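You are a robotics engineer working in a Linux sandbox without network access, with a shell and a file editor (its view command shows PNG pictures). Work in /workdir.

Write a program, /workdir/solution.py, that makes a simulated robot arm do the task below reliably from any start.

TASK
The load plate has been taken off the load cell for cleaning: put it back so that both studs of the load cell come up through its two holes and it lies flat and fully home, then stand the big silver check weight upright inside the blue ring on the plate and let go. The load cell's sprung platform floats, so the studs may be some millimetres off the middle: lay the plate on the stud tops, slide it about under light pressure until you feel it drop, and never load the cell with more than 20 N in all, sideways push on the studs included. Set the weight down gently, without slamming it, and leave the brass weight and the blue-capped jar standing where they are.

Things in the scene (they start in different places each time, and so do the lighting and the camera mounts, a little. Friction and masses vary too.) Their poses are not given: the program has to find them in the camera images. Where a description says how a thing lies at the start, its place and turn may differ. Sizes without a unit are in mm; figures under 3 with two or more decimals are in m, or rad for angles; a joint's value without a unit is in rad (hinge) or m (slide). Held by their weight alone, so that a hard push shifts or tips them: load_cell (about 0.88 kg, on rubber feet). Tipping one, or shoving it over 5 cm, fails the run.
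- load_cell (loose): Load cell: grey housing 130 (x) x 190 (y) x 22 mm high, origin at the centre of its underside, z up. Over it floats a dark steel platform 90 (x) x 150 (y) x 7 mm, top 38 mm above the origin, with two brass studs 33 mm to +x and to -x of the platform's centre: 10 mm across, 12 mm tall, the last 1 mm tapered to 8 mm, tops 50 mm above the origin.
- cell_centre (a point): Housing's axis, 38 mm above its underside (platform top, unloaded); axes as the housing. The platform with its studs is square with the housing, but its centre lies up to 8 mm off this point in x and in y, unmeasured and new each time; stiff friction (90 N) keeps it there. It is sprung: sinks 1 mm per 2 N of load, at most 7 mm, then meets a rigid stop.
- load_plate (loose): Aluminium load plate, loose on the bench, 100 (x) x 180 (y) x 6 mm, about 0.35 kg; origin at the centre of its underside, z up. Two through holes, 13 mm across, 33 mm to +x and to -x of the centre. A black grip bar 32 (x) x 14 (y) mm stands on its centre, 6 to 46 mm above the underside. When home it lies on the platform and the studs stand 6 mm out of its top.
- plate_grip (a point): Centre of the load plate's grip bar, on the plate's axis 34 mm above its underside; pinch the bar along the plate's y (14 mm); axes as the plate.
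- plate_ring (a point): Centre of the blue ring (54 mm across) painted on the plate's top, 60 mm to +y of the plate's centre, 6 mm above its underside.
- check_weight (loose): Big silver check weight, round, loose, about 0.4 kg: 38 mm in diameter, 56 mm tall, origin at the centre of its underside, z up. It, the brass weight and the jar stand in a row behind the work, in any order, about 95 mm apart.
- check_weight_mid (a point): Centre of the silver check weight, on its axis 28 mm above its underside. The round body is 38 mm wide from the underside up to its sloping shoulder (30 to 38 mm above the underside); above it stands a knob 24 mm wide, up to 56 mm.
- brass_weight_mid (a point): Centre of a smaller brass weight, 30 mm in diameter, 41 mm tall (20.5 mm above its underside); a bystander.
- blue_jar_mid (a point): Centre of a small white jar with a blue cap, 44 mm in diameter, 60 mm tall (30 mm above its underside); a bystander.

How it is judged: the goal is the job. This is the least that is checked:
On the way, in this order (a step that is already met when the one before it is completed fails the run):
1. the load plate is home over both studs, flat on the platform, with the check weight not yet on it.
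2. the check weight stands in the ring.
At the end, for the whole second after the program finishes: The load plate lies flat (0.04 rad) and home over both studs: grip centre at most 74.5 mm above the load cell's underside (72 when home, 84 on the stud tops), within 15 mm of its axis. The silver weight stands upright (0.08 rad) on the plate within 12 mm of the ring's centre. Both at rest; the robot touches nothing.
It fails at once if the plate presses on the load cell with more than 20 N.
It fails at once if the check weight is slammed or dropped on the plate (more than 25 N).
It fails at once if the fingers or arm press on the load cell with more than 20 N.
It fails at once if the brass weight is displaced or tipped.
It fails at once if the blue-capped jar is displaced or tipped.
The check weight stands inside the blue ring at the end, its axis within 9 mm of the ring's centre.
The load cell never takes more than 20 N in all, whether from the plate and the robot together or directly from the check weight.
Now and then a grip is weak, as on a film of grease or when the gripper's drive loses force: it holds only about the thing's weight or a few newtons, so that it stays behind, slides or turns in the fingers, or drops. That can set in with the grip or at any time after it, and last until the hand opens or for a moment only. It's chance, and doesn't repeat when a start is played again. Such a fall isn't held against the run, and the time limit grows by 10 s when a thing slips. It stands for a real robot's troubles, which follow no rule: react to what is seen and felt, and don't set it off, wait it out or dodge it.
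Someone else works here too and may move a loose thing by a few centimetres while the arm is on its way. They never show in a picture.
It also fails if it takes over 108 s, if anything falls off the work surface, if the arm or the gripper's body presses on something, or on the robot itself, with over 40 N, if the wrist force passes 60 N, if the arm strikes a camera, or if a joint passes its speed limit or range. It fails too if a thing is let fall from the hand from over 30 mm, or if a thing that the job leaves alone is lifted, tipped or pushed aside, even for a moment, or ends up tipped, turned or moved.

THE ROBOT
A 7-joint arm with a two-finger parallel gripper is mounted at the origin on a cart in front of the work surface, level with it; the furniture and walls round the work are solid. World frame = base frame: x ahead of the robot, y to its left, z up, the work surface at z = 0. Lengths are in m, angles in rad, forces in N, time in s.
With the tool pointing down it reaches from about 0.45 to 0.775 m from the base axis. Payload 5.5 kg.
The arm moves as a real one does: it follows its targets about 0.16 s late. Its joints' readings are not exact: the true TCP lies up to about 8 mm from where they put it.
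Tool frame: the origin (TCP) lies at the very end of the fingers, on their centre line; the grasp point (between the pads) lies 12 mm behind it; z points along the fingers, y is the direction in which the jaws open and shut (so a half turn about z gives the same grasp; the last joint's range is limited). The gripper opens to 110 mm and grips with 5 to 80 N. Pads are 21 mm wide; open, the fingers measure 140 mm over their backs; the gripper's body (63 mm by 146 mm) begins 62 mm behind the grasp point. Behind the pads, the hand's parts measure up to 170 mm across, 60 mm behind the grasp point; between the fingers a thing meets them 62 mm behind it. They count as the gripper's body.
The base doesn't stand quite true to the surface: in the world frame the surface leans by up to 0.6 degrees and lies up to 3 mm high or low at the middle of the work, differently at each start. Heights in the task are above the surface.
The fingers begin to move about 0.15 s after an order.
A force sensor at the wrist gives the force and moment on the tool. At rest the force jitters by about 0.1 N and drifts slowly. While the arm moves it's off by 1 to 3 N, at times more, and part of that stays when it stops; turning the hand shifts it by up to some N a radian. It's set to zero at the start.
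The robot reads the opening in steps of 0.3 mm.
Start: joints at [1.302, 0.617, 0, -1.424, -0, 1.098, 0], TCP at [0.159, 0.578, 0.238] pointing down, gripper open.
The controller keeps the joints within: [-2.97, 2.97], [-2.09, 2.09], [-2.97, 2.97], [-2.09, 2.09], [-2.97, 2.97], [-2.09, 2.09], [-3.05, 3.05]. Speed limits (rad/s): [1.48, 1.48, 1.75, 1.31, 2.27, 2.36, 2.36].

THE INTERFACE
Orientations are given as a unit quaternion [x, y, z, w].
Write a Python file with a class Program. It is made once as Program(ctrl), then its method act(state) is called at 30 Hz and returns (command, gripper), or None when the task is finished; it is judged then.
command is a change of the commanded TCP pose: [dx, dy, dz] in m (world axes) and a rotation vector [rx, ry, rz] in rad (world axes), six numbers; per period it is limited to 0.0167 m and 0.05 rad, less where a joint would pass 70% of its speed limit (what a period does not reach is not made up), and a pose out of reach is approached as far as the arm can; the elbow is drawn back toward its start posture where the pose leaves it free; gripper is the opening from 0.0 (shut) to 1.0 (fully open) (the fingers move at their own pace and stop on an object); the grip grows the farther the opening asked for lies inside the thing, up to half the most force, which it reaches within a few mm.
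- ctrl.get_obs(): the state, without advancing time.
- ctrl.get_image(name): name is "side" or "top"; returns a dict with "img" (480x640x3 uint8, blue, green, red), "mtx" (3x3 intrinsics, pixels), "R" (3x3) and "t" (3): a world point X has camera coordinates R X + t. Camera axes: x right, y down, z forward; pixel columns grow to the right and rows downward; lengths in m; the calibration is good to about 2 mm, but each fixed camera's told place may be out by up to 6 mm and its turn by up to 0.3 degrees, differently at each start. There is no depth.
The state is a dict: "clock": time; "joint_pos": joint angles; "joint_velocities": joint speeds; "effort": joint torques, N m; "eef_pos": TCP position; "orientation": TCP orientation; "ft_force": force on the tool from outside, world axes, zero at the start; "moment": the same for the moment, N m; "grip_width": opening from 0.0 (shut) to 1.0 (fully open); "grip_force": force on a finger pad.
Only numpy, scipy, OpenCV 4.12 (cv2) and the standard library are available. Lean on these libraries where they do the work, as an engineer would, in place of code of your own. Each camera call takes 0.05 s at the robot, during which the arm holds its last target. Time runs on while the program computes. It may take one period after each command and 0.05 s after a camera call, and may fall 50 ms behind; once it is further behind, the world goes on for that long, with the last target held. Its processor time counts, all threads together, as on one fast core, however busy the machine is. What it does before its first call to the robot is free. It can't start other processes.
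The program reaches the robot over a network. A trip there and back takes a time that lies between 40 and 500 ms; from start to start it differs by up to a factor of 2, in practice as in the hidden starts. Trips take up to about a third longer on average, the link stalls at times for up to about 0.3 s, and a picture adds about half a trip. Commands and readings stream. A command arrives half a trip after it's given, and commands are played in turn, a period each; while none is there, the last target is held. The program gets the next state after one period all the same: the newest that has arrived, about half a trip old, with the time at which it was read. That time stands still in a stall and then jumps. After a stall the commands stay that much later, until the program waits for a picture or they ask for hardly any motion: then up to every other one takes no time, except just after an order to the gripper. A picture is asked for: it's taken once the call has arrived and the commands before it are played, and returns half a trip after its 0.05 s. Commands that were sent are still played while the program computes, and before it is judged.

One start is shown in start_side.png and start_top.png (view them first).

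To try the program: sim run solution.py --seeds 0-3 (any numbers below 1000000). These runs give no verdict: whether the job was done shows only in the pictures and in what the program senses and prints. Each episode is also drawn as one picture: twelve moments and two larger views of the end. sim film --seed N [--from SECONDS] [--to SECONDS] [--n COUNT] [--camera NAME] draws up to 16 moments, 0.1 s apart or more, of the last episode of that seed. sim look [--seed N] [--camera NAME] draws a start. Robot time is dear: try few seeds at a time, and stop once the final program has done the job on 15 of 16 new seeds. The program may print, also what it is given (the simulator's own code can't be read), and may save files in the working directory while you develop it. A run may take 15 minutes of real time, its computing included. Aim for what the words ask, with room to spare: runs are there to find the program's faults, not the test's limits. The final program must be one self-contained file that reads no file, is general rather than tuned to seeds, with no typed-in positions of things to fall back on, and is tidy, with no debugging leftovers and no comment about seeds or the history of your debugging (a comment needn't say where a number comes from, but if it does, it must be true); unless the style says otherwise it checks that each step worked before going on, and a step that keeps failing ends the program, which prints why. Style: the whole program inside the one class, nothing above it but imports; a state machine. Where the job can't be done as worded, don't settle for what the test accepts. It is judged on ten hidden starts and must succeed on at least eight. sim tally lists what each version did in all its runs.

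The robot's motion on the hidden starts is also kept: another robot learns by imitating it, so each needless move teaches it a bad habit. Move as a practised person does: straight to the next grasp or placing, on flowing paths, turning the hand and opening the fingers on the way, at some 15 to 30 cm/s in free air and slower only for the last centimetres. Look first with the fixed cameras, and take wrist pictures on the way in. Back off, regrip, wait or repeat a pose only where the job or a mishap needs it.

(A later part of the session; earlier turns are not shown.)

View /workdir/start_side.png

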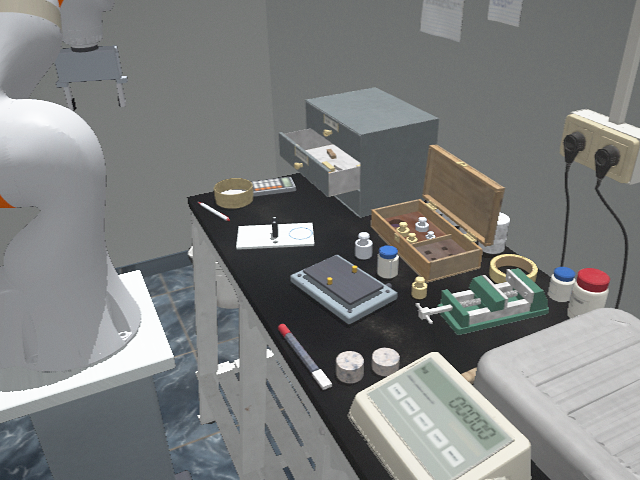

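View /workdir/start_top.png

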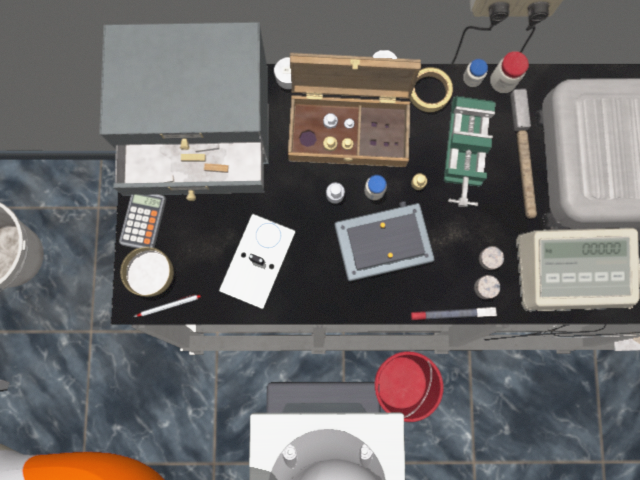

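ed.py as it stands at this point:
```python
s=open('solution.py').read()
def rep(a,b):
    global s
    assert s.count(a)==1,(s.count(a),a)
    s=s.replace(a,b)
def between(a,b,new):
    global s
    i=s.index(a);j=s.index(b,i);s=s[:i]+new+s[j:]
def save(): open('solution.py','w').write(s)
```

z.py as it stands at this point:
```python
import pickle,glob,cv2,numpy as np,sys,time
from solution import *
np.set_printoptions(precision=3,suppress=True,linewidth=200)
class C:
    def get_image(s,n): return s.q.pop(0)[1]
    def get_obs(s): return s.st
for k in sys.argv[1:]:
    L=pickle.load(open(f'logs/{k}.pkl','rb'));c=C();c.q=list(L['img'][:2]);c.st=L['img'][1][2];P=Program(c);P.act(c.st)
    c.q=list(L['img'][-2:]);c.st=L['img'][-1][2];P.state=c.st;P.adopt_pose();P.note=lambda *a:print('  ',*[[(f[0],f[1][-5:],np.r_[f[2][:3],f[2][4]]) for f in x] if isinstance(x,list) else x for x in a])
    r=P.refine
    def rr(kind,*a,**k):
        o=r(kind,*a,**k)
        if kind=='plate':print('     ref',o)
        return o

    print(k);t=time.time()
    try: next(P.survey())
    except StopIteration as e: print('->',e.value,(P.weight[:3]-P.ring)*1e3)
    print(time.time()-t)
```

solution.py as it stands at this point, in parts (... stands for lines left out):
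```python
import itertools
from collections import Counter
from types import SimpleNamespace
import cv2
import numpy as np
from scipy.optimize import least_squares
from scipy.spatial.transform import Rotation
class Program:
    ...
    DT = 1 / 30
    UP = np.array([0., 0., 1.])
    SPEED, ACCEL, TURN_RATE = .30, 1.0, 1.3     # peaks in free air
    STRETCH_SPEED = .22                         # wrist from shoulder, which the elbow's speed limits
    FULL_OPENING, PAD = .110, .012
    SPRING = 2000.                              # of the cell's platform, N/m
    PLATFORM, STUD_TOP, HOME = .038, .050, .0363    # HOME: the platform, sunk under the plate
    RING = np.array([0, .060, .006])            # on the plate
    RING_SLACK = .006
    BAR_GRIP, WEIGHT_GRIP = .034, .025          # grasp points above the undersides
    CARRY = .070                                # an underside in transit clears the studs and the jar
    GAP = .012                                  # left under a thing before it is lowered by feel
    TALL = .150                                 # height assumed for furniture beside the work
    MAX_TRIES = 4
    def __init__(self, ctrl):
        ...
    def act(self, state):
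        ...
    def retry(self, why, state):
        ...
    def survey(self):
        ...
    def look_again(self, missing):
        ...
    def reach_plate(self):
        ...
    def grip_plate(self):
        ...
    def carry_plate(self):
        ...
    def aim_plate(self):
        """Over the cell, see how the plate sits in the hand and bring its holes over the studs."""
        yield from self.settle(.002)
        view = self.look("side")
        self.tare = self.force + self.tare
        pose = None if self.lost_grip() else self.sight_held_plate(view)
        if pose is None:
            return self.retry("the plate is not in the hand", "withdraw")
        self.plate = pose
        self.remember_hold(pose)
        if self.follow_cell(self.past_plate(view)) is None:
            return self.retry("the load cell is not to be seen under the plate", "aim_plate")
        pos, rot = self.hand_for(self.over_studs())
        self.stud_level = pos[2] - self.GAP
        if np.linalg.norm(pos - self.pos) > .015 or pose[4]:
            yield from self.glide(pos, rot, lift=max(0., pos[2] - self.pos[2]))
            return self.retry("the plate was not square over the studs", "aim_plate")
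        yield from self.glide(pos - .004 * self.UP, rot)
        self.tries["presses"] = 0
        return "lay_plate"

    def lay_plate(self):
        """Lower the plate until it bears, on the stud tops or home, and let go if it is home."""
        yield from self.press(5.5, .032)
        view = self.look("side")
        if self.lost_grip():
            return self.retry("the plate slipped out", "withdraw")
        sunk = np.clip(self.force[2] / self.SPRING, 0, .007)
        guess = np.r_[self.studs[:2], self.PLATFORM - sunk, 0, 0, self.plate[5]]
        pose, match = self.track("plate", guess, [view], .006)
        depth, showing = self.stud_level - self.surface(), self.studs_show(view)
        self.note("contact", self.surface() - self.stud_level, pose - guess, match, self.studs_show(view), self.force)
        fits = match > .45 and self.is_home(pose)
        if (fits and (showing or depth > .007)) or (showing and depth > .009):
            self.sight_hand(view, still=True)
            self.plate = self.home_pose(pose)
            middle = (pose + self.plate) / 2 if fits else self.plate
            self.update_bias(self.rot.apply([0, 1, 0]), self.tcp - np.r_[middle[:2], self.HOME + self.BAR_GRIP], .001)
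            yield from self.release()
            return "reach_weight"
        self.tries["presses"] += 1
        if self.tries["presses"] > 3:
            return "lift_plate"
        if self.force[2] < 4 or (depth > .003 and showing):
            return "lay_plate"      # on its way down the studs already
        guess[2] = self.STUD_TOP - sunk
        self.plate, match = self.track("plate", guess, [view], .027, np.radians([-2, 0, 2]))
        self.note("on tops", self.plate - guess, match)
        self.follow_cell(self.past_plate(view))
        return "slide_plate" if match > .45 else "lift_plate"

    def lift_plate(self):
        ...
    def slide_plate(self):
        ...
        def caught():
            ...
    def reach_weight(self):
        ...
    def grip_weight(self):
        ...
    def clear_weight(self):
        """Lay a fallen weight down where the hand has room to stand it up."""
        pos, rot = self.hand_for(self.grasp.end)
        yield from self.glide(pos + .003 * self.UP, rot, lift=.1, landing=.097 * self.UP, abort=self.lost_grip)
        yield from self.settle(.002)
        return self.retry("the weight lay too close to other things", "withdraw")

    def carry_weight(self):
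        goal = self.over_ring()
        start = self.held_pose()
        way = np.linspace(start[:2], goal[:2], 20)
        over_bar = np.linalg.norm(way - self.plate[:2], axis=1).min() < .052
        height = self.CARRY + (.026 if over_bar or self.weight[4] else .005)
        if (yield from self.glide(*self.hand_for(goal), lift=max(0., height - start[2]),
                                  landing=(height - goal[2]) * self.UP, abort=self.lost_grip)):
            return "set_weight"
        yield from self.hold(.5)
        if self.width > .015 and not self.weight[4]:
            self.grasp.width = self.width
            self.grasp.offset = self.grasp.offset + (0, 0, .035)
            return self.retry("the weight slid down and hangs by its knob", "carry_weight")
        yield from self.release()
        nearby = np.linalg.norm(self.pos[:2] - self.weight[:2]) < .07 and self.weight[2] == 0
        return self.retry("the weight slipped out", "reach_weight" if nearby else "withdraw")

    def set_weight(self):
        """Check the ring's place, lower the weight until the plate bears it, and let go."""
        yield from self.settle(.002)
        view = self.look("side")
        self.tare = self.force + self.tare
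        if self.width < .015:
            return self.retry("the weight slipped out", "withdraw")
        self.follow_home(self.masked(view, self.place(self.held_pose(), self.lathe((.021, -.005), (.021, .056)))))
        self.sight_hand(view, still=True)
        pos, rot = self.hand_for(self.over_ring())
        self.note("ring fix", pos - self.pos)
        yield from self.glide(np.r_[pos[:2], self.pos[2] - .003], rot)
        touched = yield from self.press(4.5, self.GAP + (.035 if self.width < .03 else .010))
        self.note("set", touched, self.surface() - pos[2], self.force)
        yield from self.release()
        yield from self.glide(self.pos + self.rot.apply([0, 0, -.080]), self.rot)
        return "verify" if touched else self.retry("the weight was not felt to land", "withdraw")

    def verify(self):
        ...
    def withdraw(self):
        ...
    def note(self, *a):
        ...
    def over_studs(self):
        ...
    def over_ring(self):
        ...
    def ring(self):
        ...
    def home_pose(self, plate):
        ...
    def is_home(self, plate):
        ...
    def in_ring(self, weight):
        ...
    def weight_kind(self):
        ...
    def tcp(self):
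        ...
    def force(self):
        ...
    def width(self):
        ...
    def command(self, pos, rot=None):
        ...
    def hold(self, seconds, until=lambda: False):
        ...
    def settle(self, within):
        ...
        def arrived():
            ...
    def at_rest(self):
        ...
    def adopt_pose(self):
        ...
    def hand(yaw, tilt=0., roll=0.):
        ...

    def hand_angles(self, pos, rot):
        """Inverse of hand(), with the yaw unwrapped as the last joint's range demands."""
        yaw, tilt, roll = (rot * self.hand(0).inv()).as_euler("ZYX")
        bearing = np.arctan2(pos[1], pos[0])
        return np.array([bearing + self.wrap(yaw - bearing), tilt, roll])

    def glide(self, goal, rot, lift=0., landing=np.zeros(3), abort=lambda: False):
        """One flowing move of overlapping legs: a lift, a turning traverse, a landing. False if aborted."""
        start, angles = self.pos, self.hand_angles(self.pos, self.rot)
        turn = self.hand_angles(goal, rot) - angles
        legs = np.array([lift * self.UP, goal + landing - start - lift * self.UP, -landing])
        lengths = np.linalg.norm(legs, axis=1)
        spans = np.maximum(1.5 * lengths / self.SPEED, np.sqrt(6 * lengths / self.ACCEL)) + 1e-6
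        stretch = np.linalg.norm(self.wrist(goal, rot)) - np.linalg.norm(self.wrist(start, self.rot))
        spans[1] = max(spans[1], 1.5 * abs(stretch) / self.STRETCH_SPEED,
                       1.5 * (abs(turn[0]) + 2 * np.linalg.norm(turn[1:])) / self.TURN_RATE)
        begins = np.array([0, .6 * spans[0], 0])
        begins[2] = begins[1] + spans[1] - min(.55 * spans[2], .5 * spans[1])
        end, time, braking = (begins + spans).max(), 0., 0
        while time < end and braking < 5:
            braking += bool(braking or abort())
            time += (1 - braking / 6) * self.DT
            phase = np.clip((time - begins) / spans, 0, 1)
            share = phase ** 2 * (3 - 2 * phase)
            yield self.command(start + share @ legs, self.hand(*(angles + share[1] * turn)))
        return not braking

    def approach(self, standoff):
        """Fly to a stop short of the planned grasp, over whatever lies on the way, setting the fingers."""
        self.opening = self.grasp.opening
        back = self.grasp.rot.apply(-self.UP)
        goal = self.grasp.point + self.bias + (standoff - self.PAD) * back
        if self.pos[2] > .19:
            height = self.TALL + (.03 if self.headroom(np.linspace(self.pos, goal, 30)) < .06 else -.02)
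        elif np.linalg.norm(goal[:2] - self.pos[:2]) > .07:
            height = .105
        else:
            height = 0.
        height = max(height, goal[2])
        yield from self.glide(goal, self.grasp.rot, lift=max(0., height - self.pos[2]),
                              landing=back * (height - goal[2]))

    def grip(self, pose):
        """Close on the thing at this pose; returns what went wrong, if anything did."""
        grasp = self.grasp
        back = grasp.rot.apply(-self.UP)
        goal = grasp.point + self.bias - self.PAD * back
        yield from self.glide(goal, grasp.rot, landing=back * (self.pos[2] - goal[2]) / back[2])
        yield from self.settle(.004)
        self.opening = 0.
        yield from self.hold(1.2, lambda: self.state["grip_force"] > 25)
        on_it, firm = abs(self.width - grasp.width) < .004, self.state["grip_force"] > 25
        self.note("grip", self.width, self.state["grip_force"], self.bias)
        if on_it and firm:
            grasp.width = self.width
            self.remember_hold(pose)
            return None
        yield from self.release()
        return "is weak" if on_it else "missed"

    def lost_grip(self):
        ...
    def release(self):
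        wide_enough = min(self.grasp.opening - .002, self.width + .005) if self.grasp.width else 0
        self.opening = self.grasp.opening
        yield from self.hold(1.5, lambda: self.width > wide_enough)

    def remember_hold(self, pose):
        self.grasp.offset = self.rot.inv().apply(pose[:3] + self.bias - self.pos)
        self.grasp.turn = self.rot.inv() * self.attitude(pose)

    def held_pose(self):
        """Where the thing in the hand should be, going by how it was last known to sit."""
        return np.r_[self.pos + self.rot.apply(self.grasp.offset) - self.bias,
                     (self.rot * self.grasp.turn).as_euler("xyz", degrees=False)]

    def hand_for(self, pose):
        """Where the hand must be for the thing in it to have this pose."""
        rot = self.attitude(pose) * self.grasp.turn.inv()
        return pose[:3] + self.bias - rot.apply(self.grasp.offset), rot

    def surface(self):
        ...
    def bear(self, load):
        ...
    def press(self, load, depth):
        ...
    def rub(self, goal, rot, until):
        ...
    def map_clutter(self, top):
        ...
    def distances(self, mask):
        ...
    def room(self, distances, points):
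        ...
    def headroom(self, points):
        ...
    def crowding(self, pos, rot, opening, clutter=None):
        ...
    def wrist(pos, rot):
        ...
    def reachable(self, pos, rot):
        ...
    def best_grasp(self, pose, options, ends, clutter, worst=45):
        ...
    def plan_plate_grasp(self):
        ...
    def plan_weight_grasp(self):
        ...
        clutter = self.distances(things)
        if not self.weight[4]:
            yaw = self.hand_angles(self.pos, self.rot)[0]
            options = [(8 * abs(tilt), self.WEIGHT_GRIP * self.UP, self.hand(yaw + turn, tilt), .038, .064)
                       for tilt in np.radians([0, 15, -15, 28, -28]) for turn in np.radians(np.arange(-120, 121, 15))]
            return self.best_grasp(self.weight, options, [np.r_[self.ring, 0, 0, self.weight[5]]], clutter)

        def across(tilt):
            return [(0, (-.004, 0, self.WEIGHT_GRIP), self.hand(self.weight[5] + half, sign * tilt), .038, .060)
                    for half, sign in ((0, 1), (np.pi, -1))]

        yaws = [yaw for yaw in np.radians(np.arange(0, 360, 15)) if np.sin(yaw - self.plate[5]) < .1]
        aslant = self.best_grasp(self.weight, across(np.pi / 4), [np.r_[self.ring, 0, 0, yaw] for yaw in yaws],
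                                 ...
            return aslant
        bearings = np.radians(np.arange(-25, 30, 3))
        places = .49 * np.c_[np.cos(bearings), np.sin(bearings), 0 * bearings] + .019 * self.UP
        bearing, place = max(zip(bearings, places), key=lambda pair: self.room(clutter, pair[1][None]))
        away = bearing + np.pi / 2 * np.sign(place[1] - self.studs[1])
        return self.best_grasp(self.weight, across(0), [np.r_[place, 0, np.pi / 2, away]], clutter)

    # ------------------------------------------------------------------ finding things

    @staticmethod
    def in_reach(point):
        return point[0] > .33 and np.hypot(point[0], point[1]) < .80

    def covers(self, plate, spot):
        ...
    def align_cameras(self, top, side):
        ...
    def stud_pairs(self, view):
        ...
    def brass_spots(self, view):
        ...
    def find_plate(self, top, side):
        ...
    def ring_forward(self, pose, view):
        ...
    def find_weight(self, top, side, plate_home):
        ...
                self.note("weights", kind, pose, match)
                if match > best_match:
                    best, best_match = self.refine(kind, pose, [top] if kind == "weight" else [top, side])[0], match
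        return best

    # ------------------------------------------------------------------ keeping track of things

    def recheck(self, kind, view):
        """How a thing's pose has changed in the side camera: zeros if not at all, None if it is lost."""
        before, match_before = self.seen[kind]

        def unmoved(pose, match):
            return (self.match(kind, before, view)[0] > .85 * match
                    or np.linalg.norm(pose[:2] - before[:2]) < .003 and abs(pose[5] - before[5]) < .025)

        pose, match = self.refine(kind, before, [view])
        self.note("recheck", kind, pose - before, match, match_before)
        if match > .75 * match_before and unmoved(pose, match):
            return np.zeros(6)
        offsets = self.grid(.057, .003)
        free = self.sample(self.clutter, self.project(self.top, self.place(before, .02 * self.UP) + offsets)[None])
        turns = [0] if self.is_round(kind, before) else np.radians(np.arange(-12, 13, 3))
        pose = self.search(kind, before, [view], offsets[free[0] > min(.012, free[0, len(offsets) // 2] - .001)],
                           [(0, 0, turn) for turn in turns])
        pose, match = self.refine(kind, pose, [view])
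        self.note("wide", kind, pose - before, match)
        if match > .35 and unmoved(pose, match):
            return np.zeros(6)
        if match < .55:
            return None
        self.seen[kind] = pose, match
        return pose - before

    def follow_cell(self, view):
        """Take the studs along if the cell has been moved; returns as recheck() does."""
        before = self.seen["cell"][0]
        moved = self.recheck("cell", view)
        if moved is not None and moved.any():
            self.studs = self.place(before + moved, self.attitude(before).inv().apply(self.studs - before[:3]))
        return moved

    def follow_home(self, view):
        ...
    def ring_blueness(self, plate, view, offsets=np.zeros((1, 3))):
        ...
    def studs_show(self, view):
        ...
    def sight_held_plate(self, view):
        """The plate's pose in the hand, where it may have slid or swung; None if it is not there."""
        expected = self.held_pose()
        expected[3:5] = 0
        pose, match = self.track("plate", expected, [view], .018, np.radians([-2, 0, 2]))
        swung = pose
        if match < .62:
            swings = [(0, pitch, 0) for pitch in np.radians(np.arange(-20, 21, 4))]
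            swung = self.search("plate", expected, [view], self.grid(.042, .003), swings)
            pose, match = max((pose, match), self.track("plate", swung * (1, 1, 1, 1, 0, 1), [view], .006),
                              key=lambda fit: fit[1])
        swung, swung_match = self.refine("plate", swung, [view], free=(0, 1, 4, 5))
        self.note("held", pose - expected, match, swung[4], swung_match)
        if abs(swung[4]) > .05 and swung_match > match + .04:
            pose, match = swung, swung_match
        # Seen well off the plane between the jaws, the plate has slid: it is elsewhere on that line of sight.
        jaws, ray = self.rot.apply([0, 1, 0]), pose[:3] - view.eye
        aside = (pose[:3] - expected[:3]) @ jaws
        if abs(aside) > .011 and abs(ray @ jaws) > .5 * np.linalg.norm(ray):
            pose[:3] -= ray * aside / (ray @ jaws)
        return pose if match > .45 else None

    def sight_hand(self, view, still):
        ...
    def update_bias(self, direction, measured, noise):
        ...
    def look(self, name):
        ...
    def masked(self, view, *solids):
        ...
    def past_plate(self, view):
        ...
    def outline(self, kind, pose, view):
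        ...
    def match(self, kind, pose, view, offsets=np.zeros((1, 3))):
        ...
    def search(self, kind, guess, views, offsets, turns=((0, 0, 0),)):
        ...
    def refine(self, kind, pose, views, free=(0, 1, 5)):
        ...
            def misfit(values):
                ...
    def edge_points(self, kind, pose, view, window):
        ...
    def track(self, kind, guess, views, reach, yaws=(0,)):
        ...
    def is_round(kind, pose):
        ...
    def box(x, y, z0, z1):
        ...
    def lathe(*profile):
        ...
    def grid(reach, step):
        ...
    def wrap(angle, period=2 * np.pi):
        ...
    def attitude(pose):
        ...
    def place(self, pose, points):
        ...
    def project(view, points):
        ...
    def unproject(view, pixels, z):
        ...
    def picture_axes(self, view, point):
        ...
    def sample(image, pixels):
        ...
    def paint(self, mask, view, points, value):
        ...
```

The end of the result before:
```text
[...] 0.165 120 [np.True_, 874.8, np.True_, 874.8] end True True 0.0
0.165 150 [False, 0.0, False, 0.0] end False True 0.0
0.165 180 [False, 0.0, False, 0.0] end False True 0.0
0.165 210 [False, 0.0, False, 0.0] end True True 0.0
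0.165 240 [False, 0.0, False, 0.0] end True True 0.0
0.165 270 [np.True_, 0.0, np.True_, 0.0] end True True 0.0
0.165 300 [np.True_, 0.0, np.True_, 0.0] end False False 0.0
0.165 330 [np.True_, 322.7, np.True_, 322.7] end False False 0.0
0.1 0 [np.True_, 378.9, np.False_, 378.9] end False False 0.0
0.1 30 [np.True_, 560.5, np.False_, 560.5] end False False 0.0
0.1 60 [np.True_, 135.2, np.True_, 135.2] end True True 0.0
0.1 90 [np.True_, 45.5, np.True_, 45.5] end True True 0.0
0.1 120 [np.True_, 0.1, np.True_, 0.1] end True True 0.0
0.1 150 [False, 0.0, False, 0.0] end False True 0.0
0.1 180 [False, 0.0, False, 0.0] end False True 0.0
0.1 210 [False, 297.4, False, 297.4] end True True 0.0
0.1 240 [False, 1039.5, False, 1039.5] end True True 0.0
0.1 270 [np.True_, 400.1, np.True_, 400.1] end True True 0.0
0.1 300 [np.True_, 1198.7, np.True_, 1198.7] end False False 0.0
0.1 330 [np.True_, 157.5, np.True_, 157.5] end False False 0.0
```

```bash
cd /workdir; python3 - <<'E'
from ed import *
between('''        def across(tilt):''','''    # ------------------------------------------------------------------ finding''','''        spot = np.array([-.004, 0, self.WEIGHT_GRIP])

        def across(tilt):
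            return [(0, spot, self.hand(self.weight[5] + half, sign * tilt), .038, .060)
                    for half, sign in ((0, 1), (np.pi, -1))]

        def roomy(pose):
            rot = self.hand(pose[5], np.pi / 4)
            pos = self.place(pose, spot) + rot.apply(self.PAD * self.UP)
            return self.reachable(pos, rot) and self.crowding(pos, rot, .080, clutter) == 0

        yaws = np.radians(np.arange(0, 360, 15))
        leaning_from_bar = [np.r_[self.ring, 0, 0, yaw] for yaw in yaws if np.sin(yaw - self.plate[5]) < .1]
        aslant = self.best_grasp(self.weight, across(np.pi / 4), leaning_from_bar, clutter, worst=8)
        if aslant:
            return aslant
        places = [place for place in self.grid(.32, .04) + np.r_[self.studs[:2], .019]
                  if place[0] > .44 and self.in_reach(place) and self.room(clutter, place[None]) > .06]
        lying = (np.r_[place, 0, np.pi / 2, yaw] for place in places for yaw in yaws[::2])
        return self.best_grasp(self.weight, across(0), list(filter(roomy, lying)), clutter)

''')
rep("pos + .003 * self.UP, rot, lift=.1, landing=.097 * self.UP","pos + .007 * self.UP, rot, lift=.1, landing=.09 * self.UP")
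save()
E
(cat solution.py devtail.py; echo "FAULT=('carry_weight',.55,8);QUIET+=('recheck','hand')") > dev2.py;  sim run dev2.py --seeds 7 | tail -n +18;  (cat solution.py devtail.py; echo "QUIET+=('recheck','survey','grasp')") > dev.py;  sim run dev.py --seeds 8-11
```

```text
       10.57 contact -0.0106 [ 0.0002 -0.0002  0.      0.      0.      0.0057] 0.7799 True [-1.1697 -0.9346  7.7866]
       10.89 grasp 0.0 (array([0.0701, 0.    , 0.    ]), np.float64(0.0), 0.038)
    10.89 reach_weight
       13.09 ring [ 0.    -0.001  0.   ] 0.14847364 0.06417352
    13.09 grip_weight
       14.39 grip 0.0362 39.9187 [-0.0013  0.003  -0.0023]
    14.39 carry_weight
    INJECTED
    16.7 s: the weight slipped out.
    16.73 withdraw
       20.61 survey [ 0.467  -0.0818  0.044 ] [ 0.467  -0.0823  0.0363 -0.     -0.     -3.078 ] [ 0.5898 -0.1557  0.019   0.      1.5708  1.8164] True
       20.61 grasp 8 None
       20.61 grasp 45 None
    Giving up: the check weight is out of reach.
    20.61 reach_weight
    log 2211
seed 7 drawn, picture: /workdir/pics/film_29_7.png
1 run
seed 8: ran (28.3 s, 0.34 s of it while the program computed)
  peaks (forces smoothed over 0.04 s; joint_speed as a share of its limit): {'wrist_N': 5.53, 'joint_speed': 0.45}; upsets: ['load_plate was moved 16 mm at 3.5 s']
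  printed:
    0.56 reach_plate
       4.34 hand -0.0084 -0.0067 0.4654
       4.34 wide plate [0.0085 0.0132 0.     0.     0.     0.0001] 0.7677
    4.34 grip_plate
       5.97 grip 0.0138 29.476 [-0.0064  0.0023  0.    ]
    5.97 carry_plate
    7.77 aim_plate
       8.43 held [-0.0031 -0.0109  0.      0.      0.     -0.0133] 0.7904 -0.0348 0.7841
    8.72 lay_plate
       10.07 contact 0.004 [ 0.0102  0.0127  0.      0.      0.     -0.002 ] 0.6627 False [-1.3828  0.3353  8.0116]
       10.07 on tops [0.0036 0.0047 0.     0.     0.     0.0144] 0.7877
    10.07 slide_plate
       11.26 slid -0.003 [ 0.0797  0.096  -0.1242] [0.001  0.0013]
    11.26 lay_plate
       12.95 contact -0.0116 [ 0.0012  0.002   0.      0.      0.     -0.0058] 0.766 True [-1.0182 -0.0659  7.86  ]
       12.95 hand -0.0059 0.0018 0.7063
    13.35 reach_weight
       15.50 hand -0.0068 0.0018 0.5949
       15.50 ring [0.001 0.001 0.   ] 0.113637686 0.02554833
    15.50 grip_weight
       16.90 grip 0.0365 40.0021 [-0.0028  0.0093 -0.0022]
    16.90 carry_weight
    18.59 set_weight
       19.38 ring [ 0.    -0.001  0.   ] 0.12378664 0.030060938
       19.38 hand -0.0053 0.0023 0.5804
       19.38 ring fix [ 0.0009 -0.0015 -0.0002]
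       20.96 set True -0.0106 [-0.8464 -0.3638  5.3493]
    22.06 verify
       22.63 final [0.0003 0.0008 0.     0.     0.     0.    ] 0.4144 0.4288
       26.02 CHECK
       26.82 TRUTH weight-ring [-0.0001 -1.9554 -2.    ]
    log 17464
seed 9: ran (26.4 s, 0.3 s of it while the program computed)
  peaks (forces smoothed over 0.04 s; joint_speed as a share of its limit): {'wrist_N': 5.42, 'joint_speed': 0.54}; upsets: ['load_plate was moved 22 mm at 3.0 s']
  printed:
    0.53 reach_plate
       4.03 hand -0.0044 -0.0111 0.5829
       4.03 wide plate [-0.0183 -0.0108  0.      0.      0.      0.0038] 0.8058
    4.03 grip_plate
       5.67 grip 0.0138 39.9603 [-0.0034  0.0011  0.    ]
    5.67 carry_plate
    7.45 aim_plate
       8.08 held [-0.0044 -0.0029  0.      0.      0.     -0.0073] 0.8282 -0.0079 0.8298
    8.28 lay_plate
       11.03 contact -0.0109 [0.0017 0.0015 0.     0.     0.     0.015 ] 0.7878 True [-1.522   0.3767  8.4508]
       11.03 hand -0.0034 -0.0014 0.6551
    11.41 reach_weight
       13.59 hand -0.0032 -0.0018 0.5746
       13.59 ring [0.    0.001 0.   ] 0.1374722 0.030992176
    13.59 grip_weight
       15.03 grip 0.0362 39.9866 [-0.0024  0.0023 -0.0026]
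    15.03 carry_weight
    16.67 set_weight
       17.32 ring [ 0.    -0.001  0.   ] 0.15094227 0.034536224
       17.32 hand -0.0027 -0.001 0.6018
       17.32 ring fix [ 0.0005 -0.0009  0.0003]
       18.82 set True -0.0102 [-0.7742  0.0749  4.8954]
    19.93 verify
       20.48 final [-0.0001 -0.0009  0.      0.      0.      0.    ] 0.5708 0.5708
       24.18 CHECK
       24.95 TRUTH weight-ring [-0.0041 -0.4352 -2.    ]
    log 24529
seed 10: ran (24.09 s, 0.23 s of it while the program computed)
  peaks (forces smoothed over 0.04 s; joint_speed as a share of its limit): {'wrist_N': 5.43, 'joint_speed': 0.45}
  printed:
    0.39 reach_plate
       3.74 hand -0.0021 -0.0101 0.5906
    3.74 grip_plate
       5.02 grip 0.0138 39.9172 [-0.0016  0.0005  0.    ]
    5.02 carry_plate
    6.94 aim_plate
       7.63 held [-0.0035  0.0011  0.      0.      0.     -0.0007] 0.8138 0.0051 0.8124
    7.88 lay_plate
       10.26 contact -0.0131 [-0.0003 -0.0016  0.      0.      0.     -0.0012] 0.7923 True [-1.2947  1.1088  7.9838]
       10.26 hand -0.0011 -0.0011 0.6399
    10.59 reach_weight
       12.69 hand -0.0023 -0.003 0.6106
       12.69 ring [0. 0. 0.] 0.10835865 0.035736166
    12.69 grip_weight
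       14.22 grip 0.0362 40.0502 [-0.0022  0.0006 -0.003 ]
    14.22 carry_weight
    15.72 set_weight
       16.33 ring [-0.001  0.     0.   ] 0.061179426 0.024333272
       16.33 hand -0.0014 -0.0015 0.6406
       16.33 ring fix [-0.0001  0.0003  0.0009]
       17.79 set True -0.0122 [-0.9278  0.7918  5.6057]
    18.82 verify
       19.23 final [0.0009 0.0026 0.     0.     0.     0.    ] 0.5214 0.5214
       22.21 CHECK
       22.67 TRUTH weight-ring [-0.2146  3.3869 -2.    ]
    log 7686
seed 11: ran (25.8 s, 0.18 s of it while the program computed)
  peaks (forces smoothed over 0.04 s; joint_speed as a share of its limit): {'wrist_N': 5.5, 'joint_speed': 0.52}
  printed:
    0.48 reach_plate
       4.07 hand -0.0008 -0.0121 0.5257
    4.07 grip_plate
       5.39 grip 0.0138 39.9743 [-0.0006  0.0002  0.    ]
    5.39 carry_plate
    7.45 aim_plate
       8.02 held [ 0.0007 -0.0061  0.      0.      0.      0.0059] 0.8135 0.0027 0.8156
    8.25 lay_plate
       10.70 contact -0.0107 [ 0.001   0.0009  0.      0.      0.     -0.0052] 0.7898 True [-1.5369  0.4207  7.9375]
       10.70 hand -0.0007 -0.0009 0.669
    11.06 reach_weight
       13.28 hand -0.0015 -0.0032 0.6065
       13.28 ring [0.001 0.001 0.   ] 0.13492258 0.04407681
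    13.28 grip_weight
       14.66 grip 0.0365 40.0374 [ 0.0017  0.0056 -0.0069]
    14.66 carry_weight
    16.47 set_weight
       17.07 ring [-0.001 -0.001  0.   ] 0.16010775 0.04471564
       17.07 hand -0.0001 -0.0004 0.6239
       17.07 ring fix [ 0.0005 -0.0004  0.0012]
       18.59 set True -0.0125 [-0.9269 -0.2922  5.3878]
    19.66 verify
       20.14 final [ 0.     -0.0003  0.      0.      0.      0.    ] 0.5738 0.5738
       23.77 CHECK
       24.34 TRUTH weight-ring [ 0.1874 -0.0547 -2.    ]
    log 10591
seed 8 drawn, picture: /workdir/pics/film_33_8.png
seed 9 drawn, picture: /workdir/pics/film_33_9.png
seed 10 drawn, picture: /workdir/pics/film_33_10.png
seed 11 drawn, picture: /workdir/pics/film_33_11.png
4 run
```

```bash
cd /workdir; python3 - <<'E'
from ed import *
rep('''        def across(tilt):
            return [(0, spot, self.hand(self.weight[5] + half, sign * tilt), .038, .060)
                    for half, sign in ((0, 1), (np.pi, -1))]
''','''        def across(tilt, back=0.):
            return [(200 * back, spot - back * self.UP, self.hand(self.weight[5] + half, sign * tilt), .038, .054)
                    for half, sign in ((0, 1), (np.pi, -1))]
''')
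rep("across(0), list","across(0) + across(0, .012), list")
rep("abs(aside) > .011","abs(aside) > .014")
save()
import pickle,numpy as np,time
from solution import *
L=pickle.load(open('logs/2211.pkl','rb'))
class C:
    def get_image(s,n): return s.q.pop(0)[1]
    def get_obs(s): return s.st
c=C();c.q=list(L['img'][:2]);c.st=L['img'][1][2];P=Program(c);P.act(c.st)
P.plate=L['vars']['plate'];P.weight=L['vars']['weight'];P.pos=np.array([.33,.4,.21]);P.rot=P.hand(.5);P.note=print
t=time.time();print(P.plan_weight_grasp(),time.time()-t)
E
(cat solution.py devtail.py; echo "FAULT=('carry_weight',.45,8);QUIET+=('recheck','hand','ring','held')") > dev2.py;  sim run dev2.py --seeds 10,14
```

```text
grasp 8 None
grasp 29.93794778235013 (array([-1.32519392,  0.        ,  0.        ]), np.float64(4.1887902047863905), 0.038)
namespace(point=array([ 0.58604856, -0.14274778,  0.023     ]), rot=Rotation.from_matrix(array([[-2.43140694e-01,  9.69991032e-01,  2.97761472e-17],
                            [ 9.69991032e-01,  2.43140694e-01, -1.18789641e-16],
                            [-1.22464680e-16,  0.00000000e+00, -1.00000000e+00]])), width=0.038, opening=0.054, end=array([0.50699057, 0.19815776, 0.019     , 0.        , 1.57079633,
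       4.1887902 ])) 0.23250126838684082
seed 10: ran (64.86 s, 0.68 s of it while the program computed)
  peaks (forces smoothed over 0.04 s; joint_speed as a share of its limit): {'wrist_N': 5.64, 'joint_speed': 0.7}
  printed:
    /workdir/dev2.py:69: UserWarning: Gimbal lock detected. Setting third angle to zero since it is not possible to uniquely determine all angles.
      return next(self.routine)
       0.39 survey [ 0.4817 -0.1284  0.044 ] [ 0.4426  0.16    0.     -0.     -0.     -0.1231] [0.594  0.0308 0.     0.     0.     0.    ] False
       0.39 grasp 0.7483 (array([-0.1231,  0.    ,  0.    ]), np.float64(-0.18266448890035902), 0.014)
    0.39 reach_plate
    3.74 grip_plate
       5.02 grip 0.0138 39.9176 [-0.0017  0.0005  0.    ]
    5.02 carry_plate
    6.94 aim_plate
    7.83 lay_plate
       10.21 contact -0.0131 [-0.0003 -0.0017  0.      0.      0.     -0.002 ] 0.7933 True [-1.2703  1.6428  7.9589]
       10.52 grasp 0.0 (array([-0.1823,  0.    ,  0.    ]), np.float64(0.0), 0.038)
    10.52 reach_weight
    12.62 grip_weight
       14.16 grip 0.0362 40.0516 [-0.0021  0.0005 -0.0031]
    14.16 carry_weight
    INJECTED
    16.5 s: the weight slipped out.
    16.47 withdraw
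       20.13 survey [ 0.4817 -0.1284  0.044 ] [ 0.4814 -0.1301  0.0363  0.      0.     -0.1878] [0.5635 0.0622 0.019  0.     1.5708 1.9513] True
       20.13 grasp 8 None
       20.13 grasp 32.5969 (array([1.9513, 0.    , 0.    ]), np.float64(2.0943951023931953), 0.038)
    20.13 reach_weight
    23.26 grip_weight
       24.52 grip 0.0362 40.1455 [-0.0022  0.0005 -0.0031]
    24.52 clear_weight
    26.5 s: the weight lay too close to other things.
    26.49 withdraw
       30.13 ADOPT [ 0.003  -0.009  -0.0006]
       30.13 survey [ 0.4817 -0.1284  0.044 ] [ 0.4814 -0.1301  0.0363  0.      0.     -0.1876] [0.4443 0.069  0.019  0.     1.5708 2.1083] True
       30.13 grasp 1.9315 (array([-1.0333, -0.7854,  0.    ]), np.float64(2.8797932657906435), 0.038)
    30.13 reach_weight
       35.33 SHORT [-0.002  -0.0028 -0.0006]
    35.87 grip_weight
       37.17 grip 0.0357 39.8367 [-0.0005 -0.0015 -0.0064]
    37.17 carry_weight
    42.33 set_weight
       44.33 SHORT [-0.0117 -0.0076  0.0018]
       45.13 ring fix [-0.0011  0.0037  0.0031]
       46.01 set True -0.0073 [ 0.2195 -0.3606  5.3289]
    47.03 verify
       47.45 final [0.0076 0.003  0.     0.     0.     0.    ] 0.4557 0.5169
    47.5 s: the weight does not show in the middle of the ring.
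    47.45 withdraw
       51.09 survey [ 0.4817 -0.1284  0.044 ] [ 0.481  -0.13    0.0363  0.      0.     -0.1865] [ 0.4991 -0.066   0.0403  0.      0.      0.    ] True
       51.09 grasp 0.0 (array([0.5, 0. , 0. ]), np.float64(0.0), 0.038)
    51.09 reach_weight
    54.44 grip_weight
       55.73 grip 0.0362 40.0472 [-0.0008  0.002  -0.0041]
    55.73 carry_weight
    56.51 set_weight
       57.01 ring fix [0.0013 0.0044 0.0005]
       58.48 set True -0.0121 [-0.5622  0.4961  4.9364]
    59.52 verify
       59.95 final [-0.0008  0.0015  0.      0.      0.      0.    ] 0.5524 0.5524
       62.91 CHECK
       63.36 survey [ 0.4817 -0.1284  0.044 ] [ 0.481  -0.13    0.0363  0.      0.     -0.186 ] [ 0.4915 -0.0653  0.0403  0.      0.      0.    ] True
       63.36 TRUTH weight-ring [-1.6995  3.0052 -2.    ]
    log 7686
seed 14: ran (38.83 s, 0.27 s of it while the program computed)
  peaks (forces smoothed over 0.04 s; joint_speed as a share of its limit): {'wrist_N': 5.5, 'joint_speed': 0.57}
  printed:
       0.53 survey [ 0.4918 -0.1467  0.044 ] [ 0.5244  0.1514  0.     -0.     -0.     -2.9273] [ 0.6397 -0.148   0.      0.      0.      0.    ] False
       0.53 grasp 0.5615 (array([0.2143, 0.    , 0.    ]), np.float64(3.3264293789951473), 0.014)
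    0.53 reach_plate
    4.16 grip_plate
       5.59 grip 0.0138 39.9975 [-0.0017  0.0006  0.    ]
    5.59 carry_plate
    7.59 aim_plate
    8.44 lay_plate
       11.09 contact -0.0105 [0.0013 0.0015 0.     0.     0.     0.0018] 0.825 True [-1.6553  0.2065  8.1549]
       11.47 grasp 5.6586 (array([-0.338,  0.   ,  0.   ]), np.float64(0.0), 0.038)
    11.47 reach_weight
    13.60 grip_weight
       15.03 grip 0.0365 40.0044 [ 0.0007  0.0018 -0.003 ]
    15.03 carry_weight
    INJECTED
    17.3 s: the weight slipped out.
    17.33 withdraw
       21.82 survey [ 0.4918 -0.1467  0.044 ] [ 0.4925 -0.1456  0.0363 -0.     -0.     -2.9569] [ 0.6311 -0.1512  0.      0.      0.      0.    ] True
       21.82 grasp 3.3663 (array([-0.5472, -0.2618, -0.    ]), np.float64(0.0), 0.038)
    21.82 reach_weight
    25.90 grip_weight
       27.40 grip 0.0365 40.0088 [ 0.0007  0.0016 -0.0033]
    27.40 carry_weight
    28.86 set_weight
       29.53 ring fix [-0.0016 -0.0007  0.    ]
       31.20 set True -0.0116 [-1.132   0.1009  5.1543]
    32.29 verify
       32.86 final [-0.     -0.0003  0.      0.      0.      0.    ] 0.5851 0.5851
       36.59 CHECK
       37.34 ADOPT [0.0066 0.0001 0.002 ]
       37.34 survey [ 0.4918 -0.1467  0.044 ] [ 0.4921 -0.1471  0.0363 -0.     -0.     -2.9584] [ 0.5028 -0.2055  0.0403  0.      0.      0.    ] True
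       37.34 TRUTH weight-ring [-0.3408  0.8185 -2.    ]
    log 30972
seed 10 drawn, picture: /workdir/pics/film_35_10.png
seed 14 drawn, picture: /workdir/pics/film_35_14.png
2 run
```

```bash
cd /workdir; python3 - <<'E'
import pickle,numpy as np
np.set_printoptions(precision=3,suppress=True,linewidth=200)
for k,a,b in ((30972,32.8,37),(7686,26.4,30.2),(7686,37,44)):
  L=pickle.load(open(f'logs/{k}.pkl','rb'));T=L['tr']
  for i in range(10,len(T),9):
    n,st,p,*_=T[i]
    if a<st['clock']<b:
        d=min(np.linalg.norm(np.linspace(T[j][2],T[j+1][2],10)-st['eef_pos'],axis=1).min() for j in range(max(0,i-25),i))
        print(n,round(st['clock'],1),st['eef_pos'],'off %.1f'%(d*1e3),st['joint_pos'],(abs(st['joint_velocities'])/[1.48,1.48,1.75,1.31,2.27,2.36,2.36]).max().round(2))
  print()
E
```

```text
verify 33.1 [ 0.489 -0.194  0.127] off 0.0 [-0.293  0.537 -0.07  -1.965 -0.041  0.384  0.235] 0.0
verify 33.4 [ 0.489 -0.194  0.146] off 0.0 [-0.293  0.498 -0.069 -1.958 -0.042  0.43   0.233] 0.17
verify 33.7 [ 0.488 -0.189  0.183] off 2.1 [-0.288  0.423 -0.066 -1.947 -0.045  0.518  0.23 ] 0.13
verify 34.0 [ 0.479 -0.158  0.191] off 0.4 [-0.253  0.379 -0.047 -1.982 -0.056  0.539  0.234] 0.13
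verify 34.3 [ 0.466 -0.106  0.193] off 0.5 [-0.187  0.334 -0.013 -2.038 -0.073  0.551  0.252] 0.19
verify 34.6 [ 0.45  -0.045  0.195] off 0.5 [-0.1    0.293  0.029 -2.086 -0.091  0.573  0.285] 0.15
verify 34.9 [0.437 0.024 0.199] off 6.3 [ 0.004  0.274  0.087 -2.093 -0.11   0.621  0.334] 0.29
verify 35.2 [0.415 0.112 0.202] off 7.6 [ 0.15   0.273  0.156 -2.081 -0.127  0.679  0.401] 0.34
verify 35.5 [0.392 0.197 0.205] off 7.6 [ 0.297  0.306  0.216 -2.024 -0.142  0.744  0.461] 0.31
verify 35.8 [0.371 0.274 0.208] off 7.5 [ 0.427  0.367  0.267 -1.931 -0.159  0.816  0.503] 0.28
verify 36.1 [0.354 0.335 0.21 ] off 7.2 [ 0.533  0.431  0.288 -1.831 -0.168  0.881  0.516] 0.26
verify 36.4 [0.342 0.381 0.211] off 7.0 [ 0.621  0.486  0.287 -1.741 -0.168  0.936  0.509] 0.17

withdraw 26.6 [0.433 0.083 0.015] off 0.1 [ 0.131  0.751  0.072 -1.995 -0.126  0.4   -1.795] 0.01
withdraw 27.0 [0.433 0.083 0.015] off 0.0 [ 0.131  0.752  0.071 -1.994 -0.126  0.4   -1.795] 0.0
withdraw 27.3 [0.433 0.083 0.033] off 0.1 [ 0.127  0.709  0.077 -2.    -0.119  0.437 -1.801] 0.24
withdraw 27.6 [0.434 0.083 0.094] off 0.6 [ 0.11   0.569  0.097 -2.004 -0.097  0.573 -1.821] 0.36
withdraw 27.9 [0.431 0.092 0.163] off 2.4 [ 0.127  0.424  0.102 -1.984 -0.063  0.736 -1.782] 0.25
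withdraw 28.2 [0.417 0.135 0.192] off 1.6 [ 0.252  0.365  0.073 -1.972 -0.036  0.805 -1.49 ] 0.57
withdraw 28.5 [0.395 0.202 0.197] off 0.7 [ 0.445  0.365  0.032 -1.952 -0.016  0.825 -1.012] 0.69
withdraw 28.8 [0.374 0.268 0.202] off 0.8 [ 0.628  0.388 -0.007 -1.902  0.004  0.852 -0.546] 0.69
withdraw 29.1 [0.351 0.337 0.206] off 0.7 [ 0.806  0.433 -0.052 -1.819  0.028  0.89  -0.076] 0.55
withdraw 29.4 [0.336 0.381 0.209] off 0.3 [ 0.908  0.47  -0.079 -1.752  0.045  0.921  0.213] 0.24
reach_weight 30.1 [0.333 0.391 0.209] off 0.1 [ 0.92   0.48  -0.071 -1.735  0.041  0.928  0.287] 0.0

grip_weight 37.1 [0.434 0.083 0.008] off 0.0 [ 1.227  1.135 -0.669 -1.994 -0.393  0.4    2.24 ] 0.0
carry_weight 37.4 [0.434 0.083 0.008] off 0.1 [ 1.226  1.134 -0.669 -1.995 -0.393  0.399  2.24 ] 0.02
carry_weight 37.7 [0.434 0.084 0.032] off 0.3 [ 1.233  1.072 -0.684 -2.016 -0.41   0.429  2.217] 0.26
carry_weight 38.0 [0.435 0.083 0.075] off 0.3 [ 1.241  0.956 -0.713 -2.049 -0.44   0.482  2.171] 0.21
carry_weight 38.3 [0.436 0.079 0.085] off 0.5 [ 1.215  0.899 -0.711 -2.073 -0.46   0.464  2.132] 0.12
carry_weight 38.6 [0.441 0.074 0.086] off 3.0 [ 1.136  0.836 -0.679 -2.092 -0.478  0.414  2.056] 0.25
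carry_weight 38.9 [0.45  0.068 0.086] off 10.2 [ 0.991  0.756 -0.601 -2.093 -0.486  0.376  1.923] 0.41
carry_weight 39.2 [0.457 0.057 0.087] off 12.9 [ 0.764  0.662 -0.455 -2.093 -0.47   0.355  1.718] 0.6
carry_weight 39.5 [0.461 0.045 0.089] off 13.0 [ 0.477  0.595 -0.249 -2.072 -0.406  0.38   1.455] 0.7
carry_weight 39.8 [0.467 0.03  0.091] off 13.1 [ 0.172  0.58  -0.025 -2.014 -0.293  0.468  1.143] 0.63
carry_weight 40.1 [0.472 0.015 0.093] off 13.3 [-0.062  0.616  0.136 -1.917 -0.18   0.617  0.855] 0.41
carry_weight 40.4 [0.478 0.    0.095] off 13.5 [-0.196  0.685  0.214 -1.791 -0.106  0.805  0.638] 0.35
carry_weight 40.7 [ 0.483 -0.015  0.098] off 13.6 [-0.258  0.773  0.237 -1.643 -0.066  1.013  0.481] 0.38
carry_weight 41.0 [ 0.488 -0.028  0.099] off 13.7 [-0.277  0.861  0.233 -1.5   -0.051  1.205  0.376] 0.37
carry_weight 41.3 [ 0.492 -0.04   0.101] off 13.7 [-0.276  0.95   0.218 -1.359 -0.047  1.383  0.297] 0.34
carry_weight 41.6 [ 0.495 -0.05   0.103] off 13.6 [-0.264  1.027  0.198 -1.238 -0.048  1.531  0.237] 0.28
carry_weight 41.9 [ 0.498 -0.057  0.104] off 13.6 [-0.249  1.087  0.176 -1.143 -0.049  1.642  0.193] 0.19
carry_weight 42.2 [ 0.499 -0.061  0.098] off 14.2 [-0.237  1.13   0.156 -1.09  -0.047  1.693  0.165] 0.12
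set_weight 42.5 [ 0.499 -0.062  0.07 ] off 13.9 [-0.226  1.183  0.137 -1.064 -0.041  1.674  0.151] 0.08
set_weight 42.8 [ 0.499 -0.062  0.063] off 14.0 [-0.218  1.194  0.122 -1.06  -0.03   1.667  0.143] 0.03
set_weight 43.1 [ 0.499 -0.062  0.063] off 14.0 [-0.212  1.193  0.109 -1.059 -0.021  1.666  0.137] 0.02
set_weight 43.4 [ 0.499 -0.062  0.063] off 14.0 [-0.207  1.193  0.098 -1.059 -0.013  1.666  0.131] 0.02
set_weight 43.7 [ 0.499 -0.062  0.063] off 14.0 [-0.202  1.192  0.089 -1.059 -0.006  1.666  0.127] 0.02
```

```bash
cd /workdir; python3 - <<'E'
from ed import *
between('    def glide(','    def approach(','''    def glide(self, goal, rot, lift=0., landing=np.zeros(3), abort=lambda: False):
        """One flowing move of overlapping legs: a lift, a turning traverse, a landing. False if aborted."""
        start, angles = self.pos, self.hand_angles(self.pos, self.rot)
        turn = self.hand_angles(goal, rot) - angles
        legs = np.array([lift * self.UP, goal + landing - start - lift * self.UP, -landing])

        # The traverse bows outward where a straight line would fold the elbow up to its limit.
        shares = np.linspace(0, 1, 7)
        stretch = np.array([np.linalg.norm(self.wrist(start + legs[0] + s * legs[1], self.hand(*(angles + s * turn))))
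                            for s in shares])
        shortfall = min(.435, stretch[0], stretch[-1]) - stretch[1:-1]
        outward = (start + goal) * (1, 1, 0)
        bow = outward / np.linalg.norm(outward) * max(0., (shortfall / (shares * (1 - shares))[1:-1]).max())

        lengths = np.linalg.norm(legs, axis=1)
        spans = np.maximum(1.5 * lengths / self.SPEED, np.sqrt(6 * lengths / self.ACCEL)) + 1e-6
        swing = np.arctan2(goal[1], goal[0]) - np.arctan2(start[1], start[0])
        turning = max(abs(turn[0]), abs(turn[0] - swing)) + 2 * np.linalg.norm(turn[1:])
        spans[1] = max(spans[1], 1.5 * abs(stretch[-1] - stretch[0]) / self.STRETCH_SPEED, 1.5 * turning / self.TURN_RATE)
        begins = np.array([0, .6 * spans[0], 0])
        begins[2] = begins[1] + spans[1] - min(.55 * spans[2], .5 * spans[1])
        end, time, braking = (begins + spans).max(), 0., 0
        while time < end and braking < 5:
            braking += bool(braking or abort())
            time += (1 - braking / 6) * self.DT
            phase = np.clip((time - begins) / spans, 0, 1)
            share = phase ** 2 * (3 - 2 * phase)
            yield self.command(start + share @ legs + share[1] * (1 - share[1]) * bow,
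                               self.hand(*(angles + share[1] * turn)))
        return not braking

''')
between('    def held_pose(','    def hand_for','''    def held_point(self):
        """Where the origin of the thing in the hand should be, going by how it was last known to sit."""
        return self.pos + self.rot.apply(self.grasp.offset) - self.bias

''')
rep("start = self.held_pose()","start = self.held_point()")
rep("self.place(self.held_pose(), self.lathe((.021, -.005), (.021, .056)))","self.held_point() + self.lathe((.021, -.005), (.021, .056))")
rep('''        expected = self.held_pose()
        expected[3:5] = 0
''','''        expected = np.r_[self.held_point(), 0, 0, (self.rot * self.grasp.turn).as_euler("xyz")[2]]
''')
rep("return pose if match > .45 else None\n\n    def sight_hand","return pose if match > .45 else expected\n\n    def sight_hand")
rep("where it may have slid or swung; None if it is not there.","where it may have slid or swung.")
between('''        pose = None if self.lost_grip()''','''        pos, rot = self.hand_for(self.over_studs())''','''        if self.lost_grip():
            return self.retry("the plate slipped out", "withdraw")
        self.plate = self.sight_held_plate(view)
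        self.remember_hold(self.plate)
        self.follow_cell(self.past_plate(view))
''')
rep("> .015 or pose[4]:","> .015 or self.plate[4]:")
rep("yield from self.hold(1.2, lambda","yield from self.hold(1.6, lambda")
rep(" if self.grasp.width else 0","")
rep('''            self.grasp.width = self.width
            self.grasp.offset = self.grasp.offset + (0, 0, .035)
''','''            if self.grasp.width > .03:
                self.grasp.offset = self.grasp.offset + (0, 0, .035)
            self.grasp.width = self.width
''')
between('    def recheck(','    def follow_cell(','''    def recheck(self, kind, view):
        """How a thing's pose has changed in the side camera: zeros if not at all, None if it is lost."""
        before, match_before = self.seen[kind]
        offsets = self.grid(.057, .003)
        room = self.sample(self.clutter, self.project(self.top, self.place(before, .02 * self.UP) + offsets)[None])[0]
        offsets = offsets[room > min(.012, room[len(room) // 2] - .001)]
        pose, match = self.refine(kind, self.search(kind, before, [view], offsets), [view])
        if match < .75 * match_before and not self.is_round(kind, before):
            turns = [(0, 0, turn) for turn in np.radians(np.arange(-12, 13, 3))]
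            pose, match = self.refine(kind, self.search(kind, before, [view], offsets, turns), [view])
        match_there = self.match(kind, before, view, self.grid(.0015, .0015)).max()
        self.note("recheck", kind, pose - before, match, match_there, match_before)
        if match_there > max(.35, .88 * match):
            return np.zeros(6)
        if match < .55:
            return None
        self.seen[kind] = pose, match
        return pose - before

''')
save()
E
cat > z.py <<'E'
import pickle,glob,cv2,numpy as np,sys,time
from solution import *
np.set_printoptions(precision=1,suppress=True,linewidth=200)
class C:
    def get_image(s,n): return s.q.pop(0)[1]
    def get_obs(s): return s.st
for f in sorted(glob.glob('logs/*.pkl')):
    L=pickle.load(open(f,'rb'));c=C();c.q=list(L['img'][:2]);c.st=L['img'][1][2];P=Program(c);P.act(c.st);P.bias=L['vars']['bias']
    seen=dict(P.seen)
    ih=[i for i,n in L['notes'] if n[0]=='held'][:1]
    iw=[j for j in range(2,len(L['img'])) if L['img'][j][0]=='side' and .06<L['img'][j][2]['eef_pos'][2]<.09 and np.linalg.norm(L['img'][j][2]['eef_pos'][:2]-P.weight[:2])<.04][:1]
    for kind,i in [('cell',i-1) for i in ih]+[('weight',i) for i in iw]:
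        c.q=[L['img'][i]];c.st=P.state=L['img'][i][2];P.adopt_pose();v=P.look('side')
        if kind=='cell': P.plate=np.r_[P.studs[:2],.062,0,0,seen['cell'][0][5]];v=P.past_plate(v)
        o=[]
        for d in [np.zeros(2)]+[r*np.array([np.cos(a),np.sin(a)]) for r in (.015,.03) for a in np.radians(np.arange(0,360,45))]:
            P.seen[kind]=seen[kind][0]+np.r_[d,0,0,0,0],seen[kind][1];t=time.time();m=P.recheck(kind,v);t=time.time()-t
            o.append(-1 if m is None else np.linalg.norm(m[:2]+d)*1e3)
        print(f[5:-4],kind,np.array(o),'%.3f'%t)
E
python3 z.py
```

```text
10591 cell [0.  0.2 0.2 0.2 0.2 0.2 0.2 0.2 0.2 0.2 0.2 0.2 0.2 0.2 0.2 0.2 0.2] 0.036
10591 weight [0.  0.2 0.2 0.2 0.2 0.2 0.2 0.2 0.2 0.2 0.2 0.2 0.2 0.2 0.2 0.2 0.2] 0.031
17464 cell [0.  0.1 0.1 0.1 0.1 0.1 0.1 0.1 0.1 0.1 0.1 0.1 0.1 0.1 0.1 0.1 0.1] 0.034
17464 weight [0.  0.3 0.3 0.3 0.3 0.3 0.3 0.3 0.3 0.3 0.3 0.3 0.3 0.3 0.3 0.3 0.3] 0.033
18288 cell [0.  0.5 0.5 0.5 0.5 0.5 0.5 0.5 0.5 0.5 0.5 0.5 0.5 0.5 0.5 0.5 0.5] 0.043
18288 weight [0.  0.8 0.8 0.8 0.8 0.8 0.8 0.8 0.8 0.8 0.8 0.8 0.8 0.8 0.8 0.8 0.8] 0.038
19851 cell [0.  0.1 0.1 0.1 0.1 0.1 0.1 0.1 0.1 0.1 0.1 0.1 0.1 0.1 0.1 0.1 0.1] 0.033
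19851 weight [0.  0.4 0.4 0.4 0.4 0.4 0.4 0.4 0.4 0.4 0.3 0.4 0.3 0.4 0.4 0.4 0.4] 0.026
20605 cell [ 0.   0.3  0.2 15.   0.2  0.3  0.2  0.3  0.2  0.3  0.3  0.3  0.3  0.3  0.3  0.3  0.3] 0.036
20605 weight [0.  0.5 0.5 0.5 0.5 0.5 0.5 0.5 0.5 0.5 0.5 0.5 0.5 0.5 0.5 0.5 0.5] 0.022
21197 cell [0.  0.8 0.8 0.8 0.8 0.8 0.9 0.8 0.8 0.8 0.8 0.8 0.9 0.8 0.8 0.8 0.9] 0.037
21197 weight [ 0. -1. -1. -1. -1. -1. -1. -1. -1. -1. -1. -1. -1. -1. -1. -1. -1.] 0.025
2211 cell [0.  0.3 0.3 0.3 0.3 0.3 0.3 0.3 0.3 0.3 0.3 0.3 0.3 0.3 0.3 0.3 0.3] 0.025
2211 weight [0.  0.1 0.1 0.1 0.1 0.1 0.1 0.1 0.1 0.1 0.1 0.1 0.1 0.1 0.1 0.1 0.1] 0.023
24529 cell [0.  0.5 0.5 0.5 0.5 0.5 0.5 0.5 0.5 0.5 0.5 0.5 0.5 0.5 0.5 0.5 0.5] 0.041
24529 weight [0.  0.1 0.1 0.1 0.1 0.1 0.1 0.1 0.1 0.1 0.1 0.1 0.1 0.1 0.1 0.1 0.3] 0.026
24557 cell [0.  0.2 0.2 0.2 0.2 0.2 0.2 0.2 0.2 0.2 0.2 0.2 0.2 0.2 0.2 0.2 0.2] 0.031
24557 weight [0.  0.7 0.4 0.7 0.6 0.7 0.8 0.7 0.5 0.7 0.8 0.7 0.8 0.7 0.5 0.7 0.6] 0.027
29198 cell [0.  0.4 0.3 0.4 0.4 0.4 0.4 0.4 0.4 0.4 0.4 0.4 0.4 0.4 0.4 0.4 0.4] 0.033
29198 weight [0.  0.5 0.5 0.5 0.5 0.5 0.5 0.5 0.5 0.5 0.5 0.5 0.5 0.5 0.5 0.5 0.5] 0.025
30972 weight [0.  0.4 0.4 0.4 0.4 0.4 0.4 0.4 0.4 0.4 0.4 0.4 0.4 0.4 0.4 0.4 0.4] 0.024
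7686 weight [0.  0.7 0.8 0.8 0.8 0.8 0.7 0.8 0.8 0.7 0.8 0.8 0.7 0.8 0.8 0.7 0.8] 0.025
8071 cell [0.  2.8 2.8 2.8 2.8 2.8 2.8 2.8 2.8 2.8 2.8 2.8 2.8 2.8 2.8 2.8 2.8] 0.025
8071 weight [0.  0.3 0.3 0.3 0.3 0.3 0.3 0.3 0.3 0.3 0.3 0.3 0.3 0.3 0.3 0.3 0.3] 0.026
```

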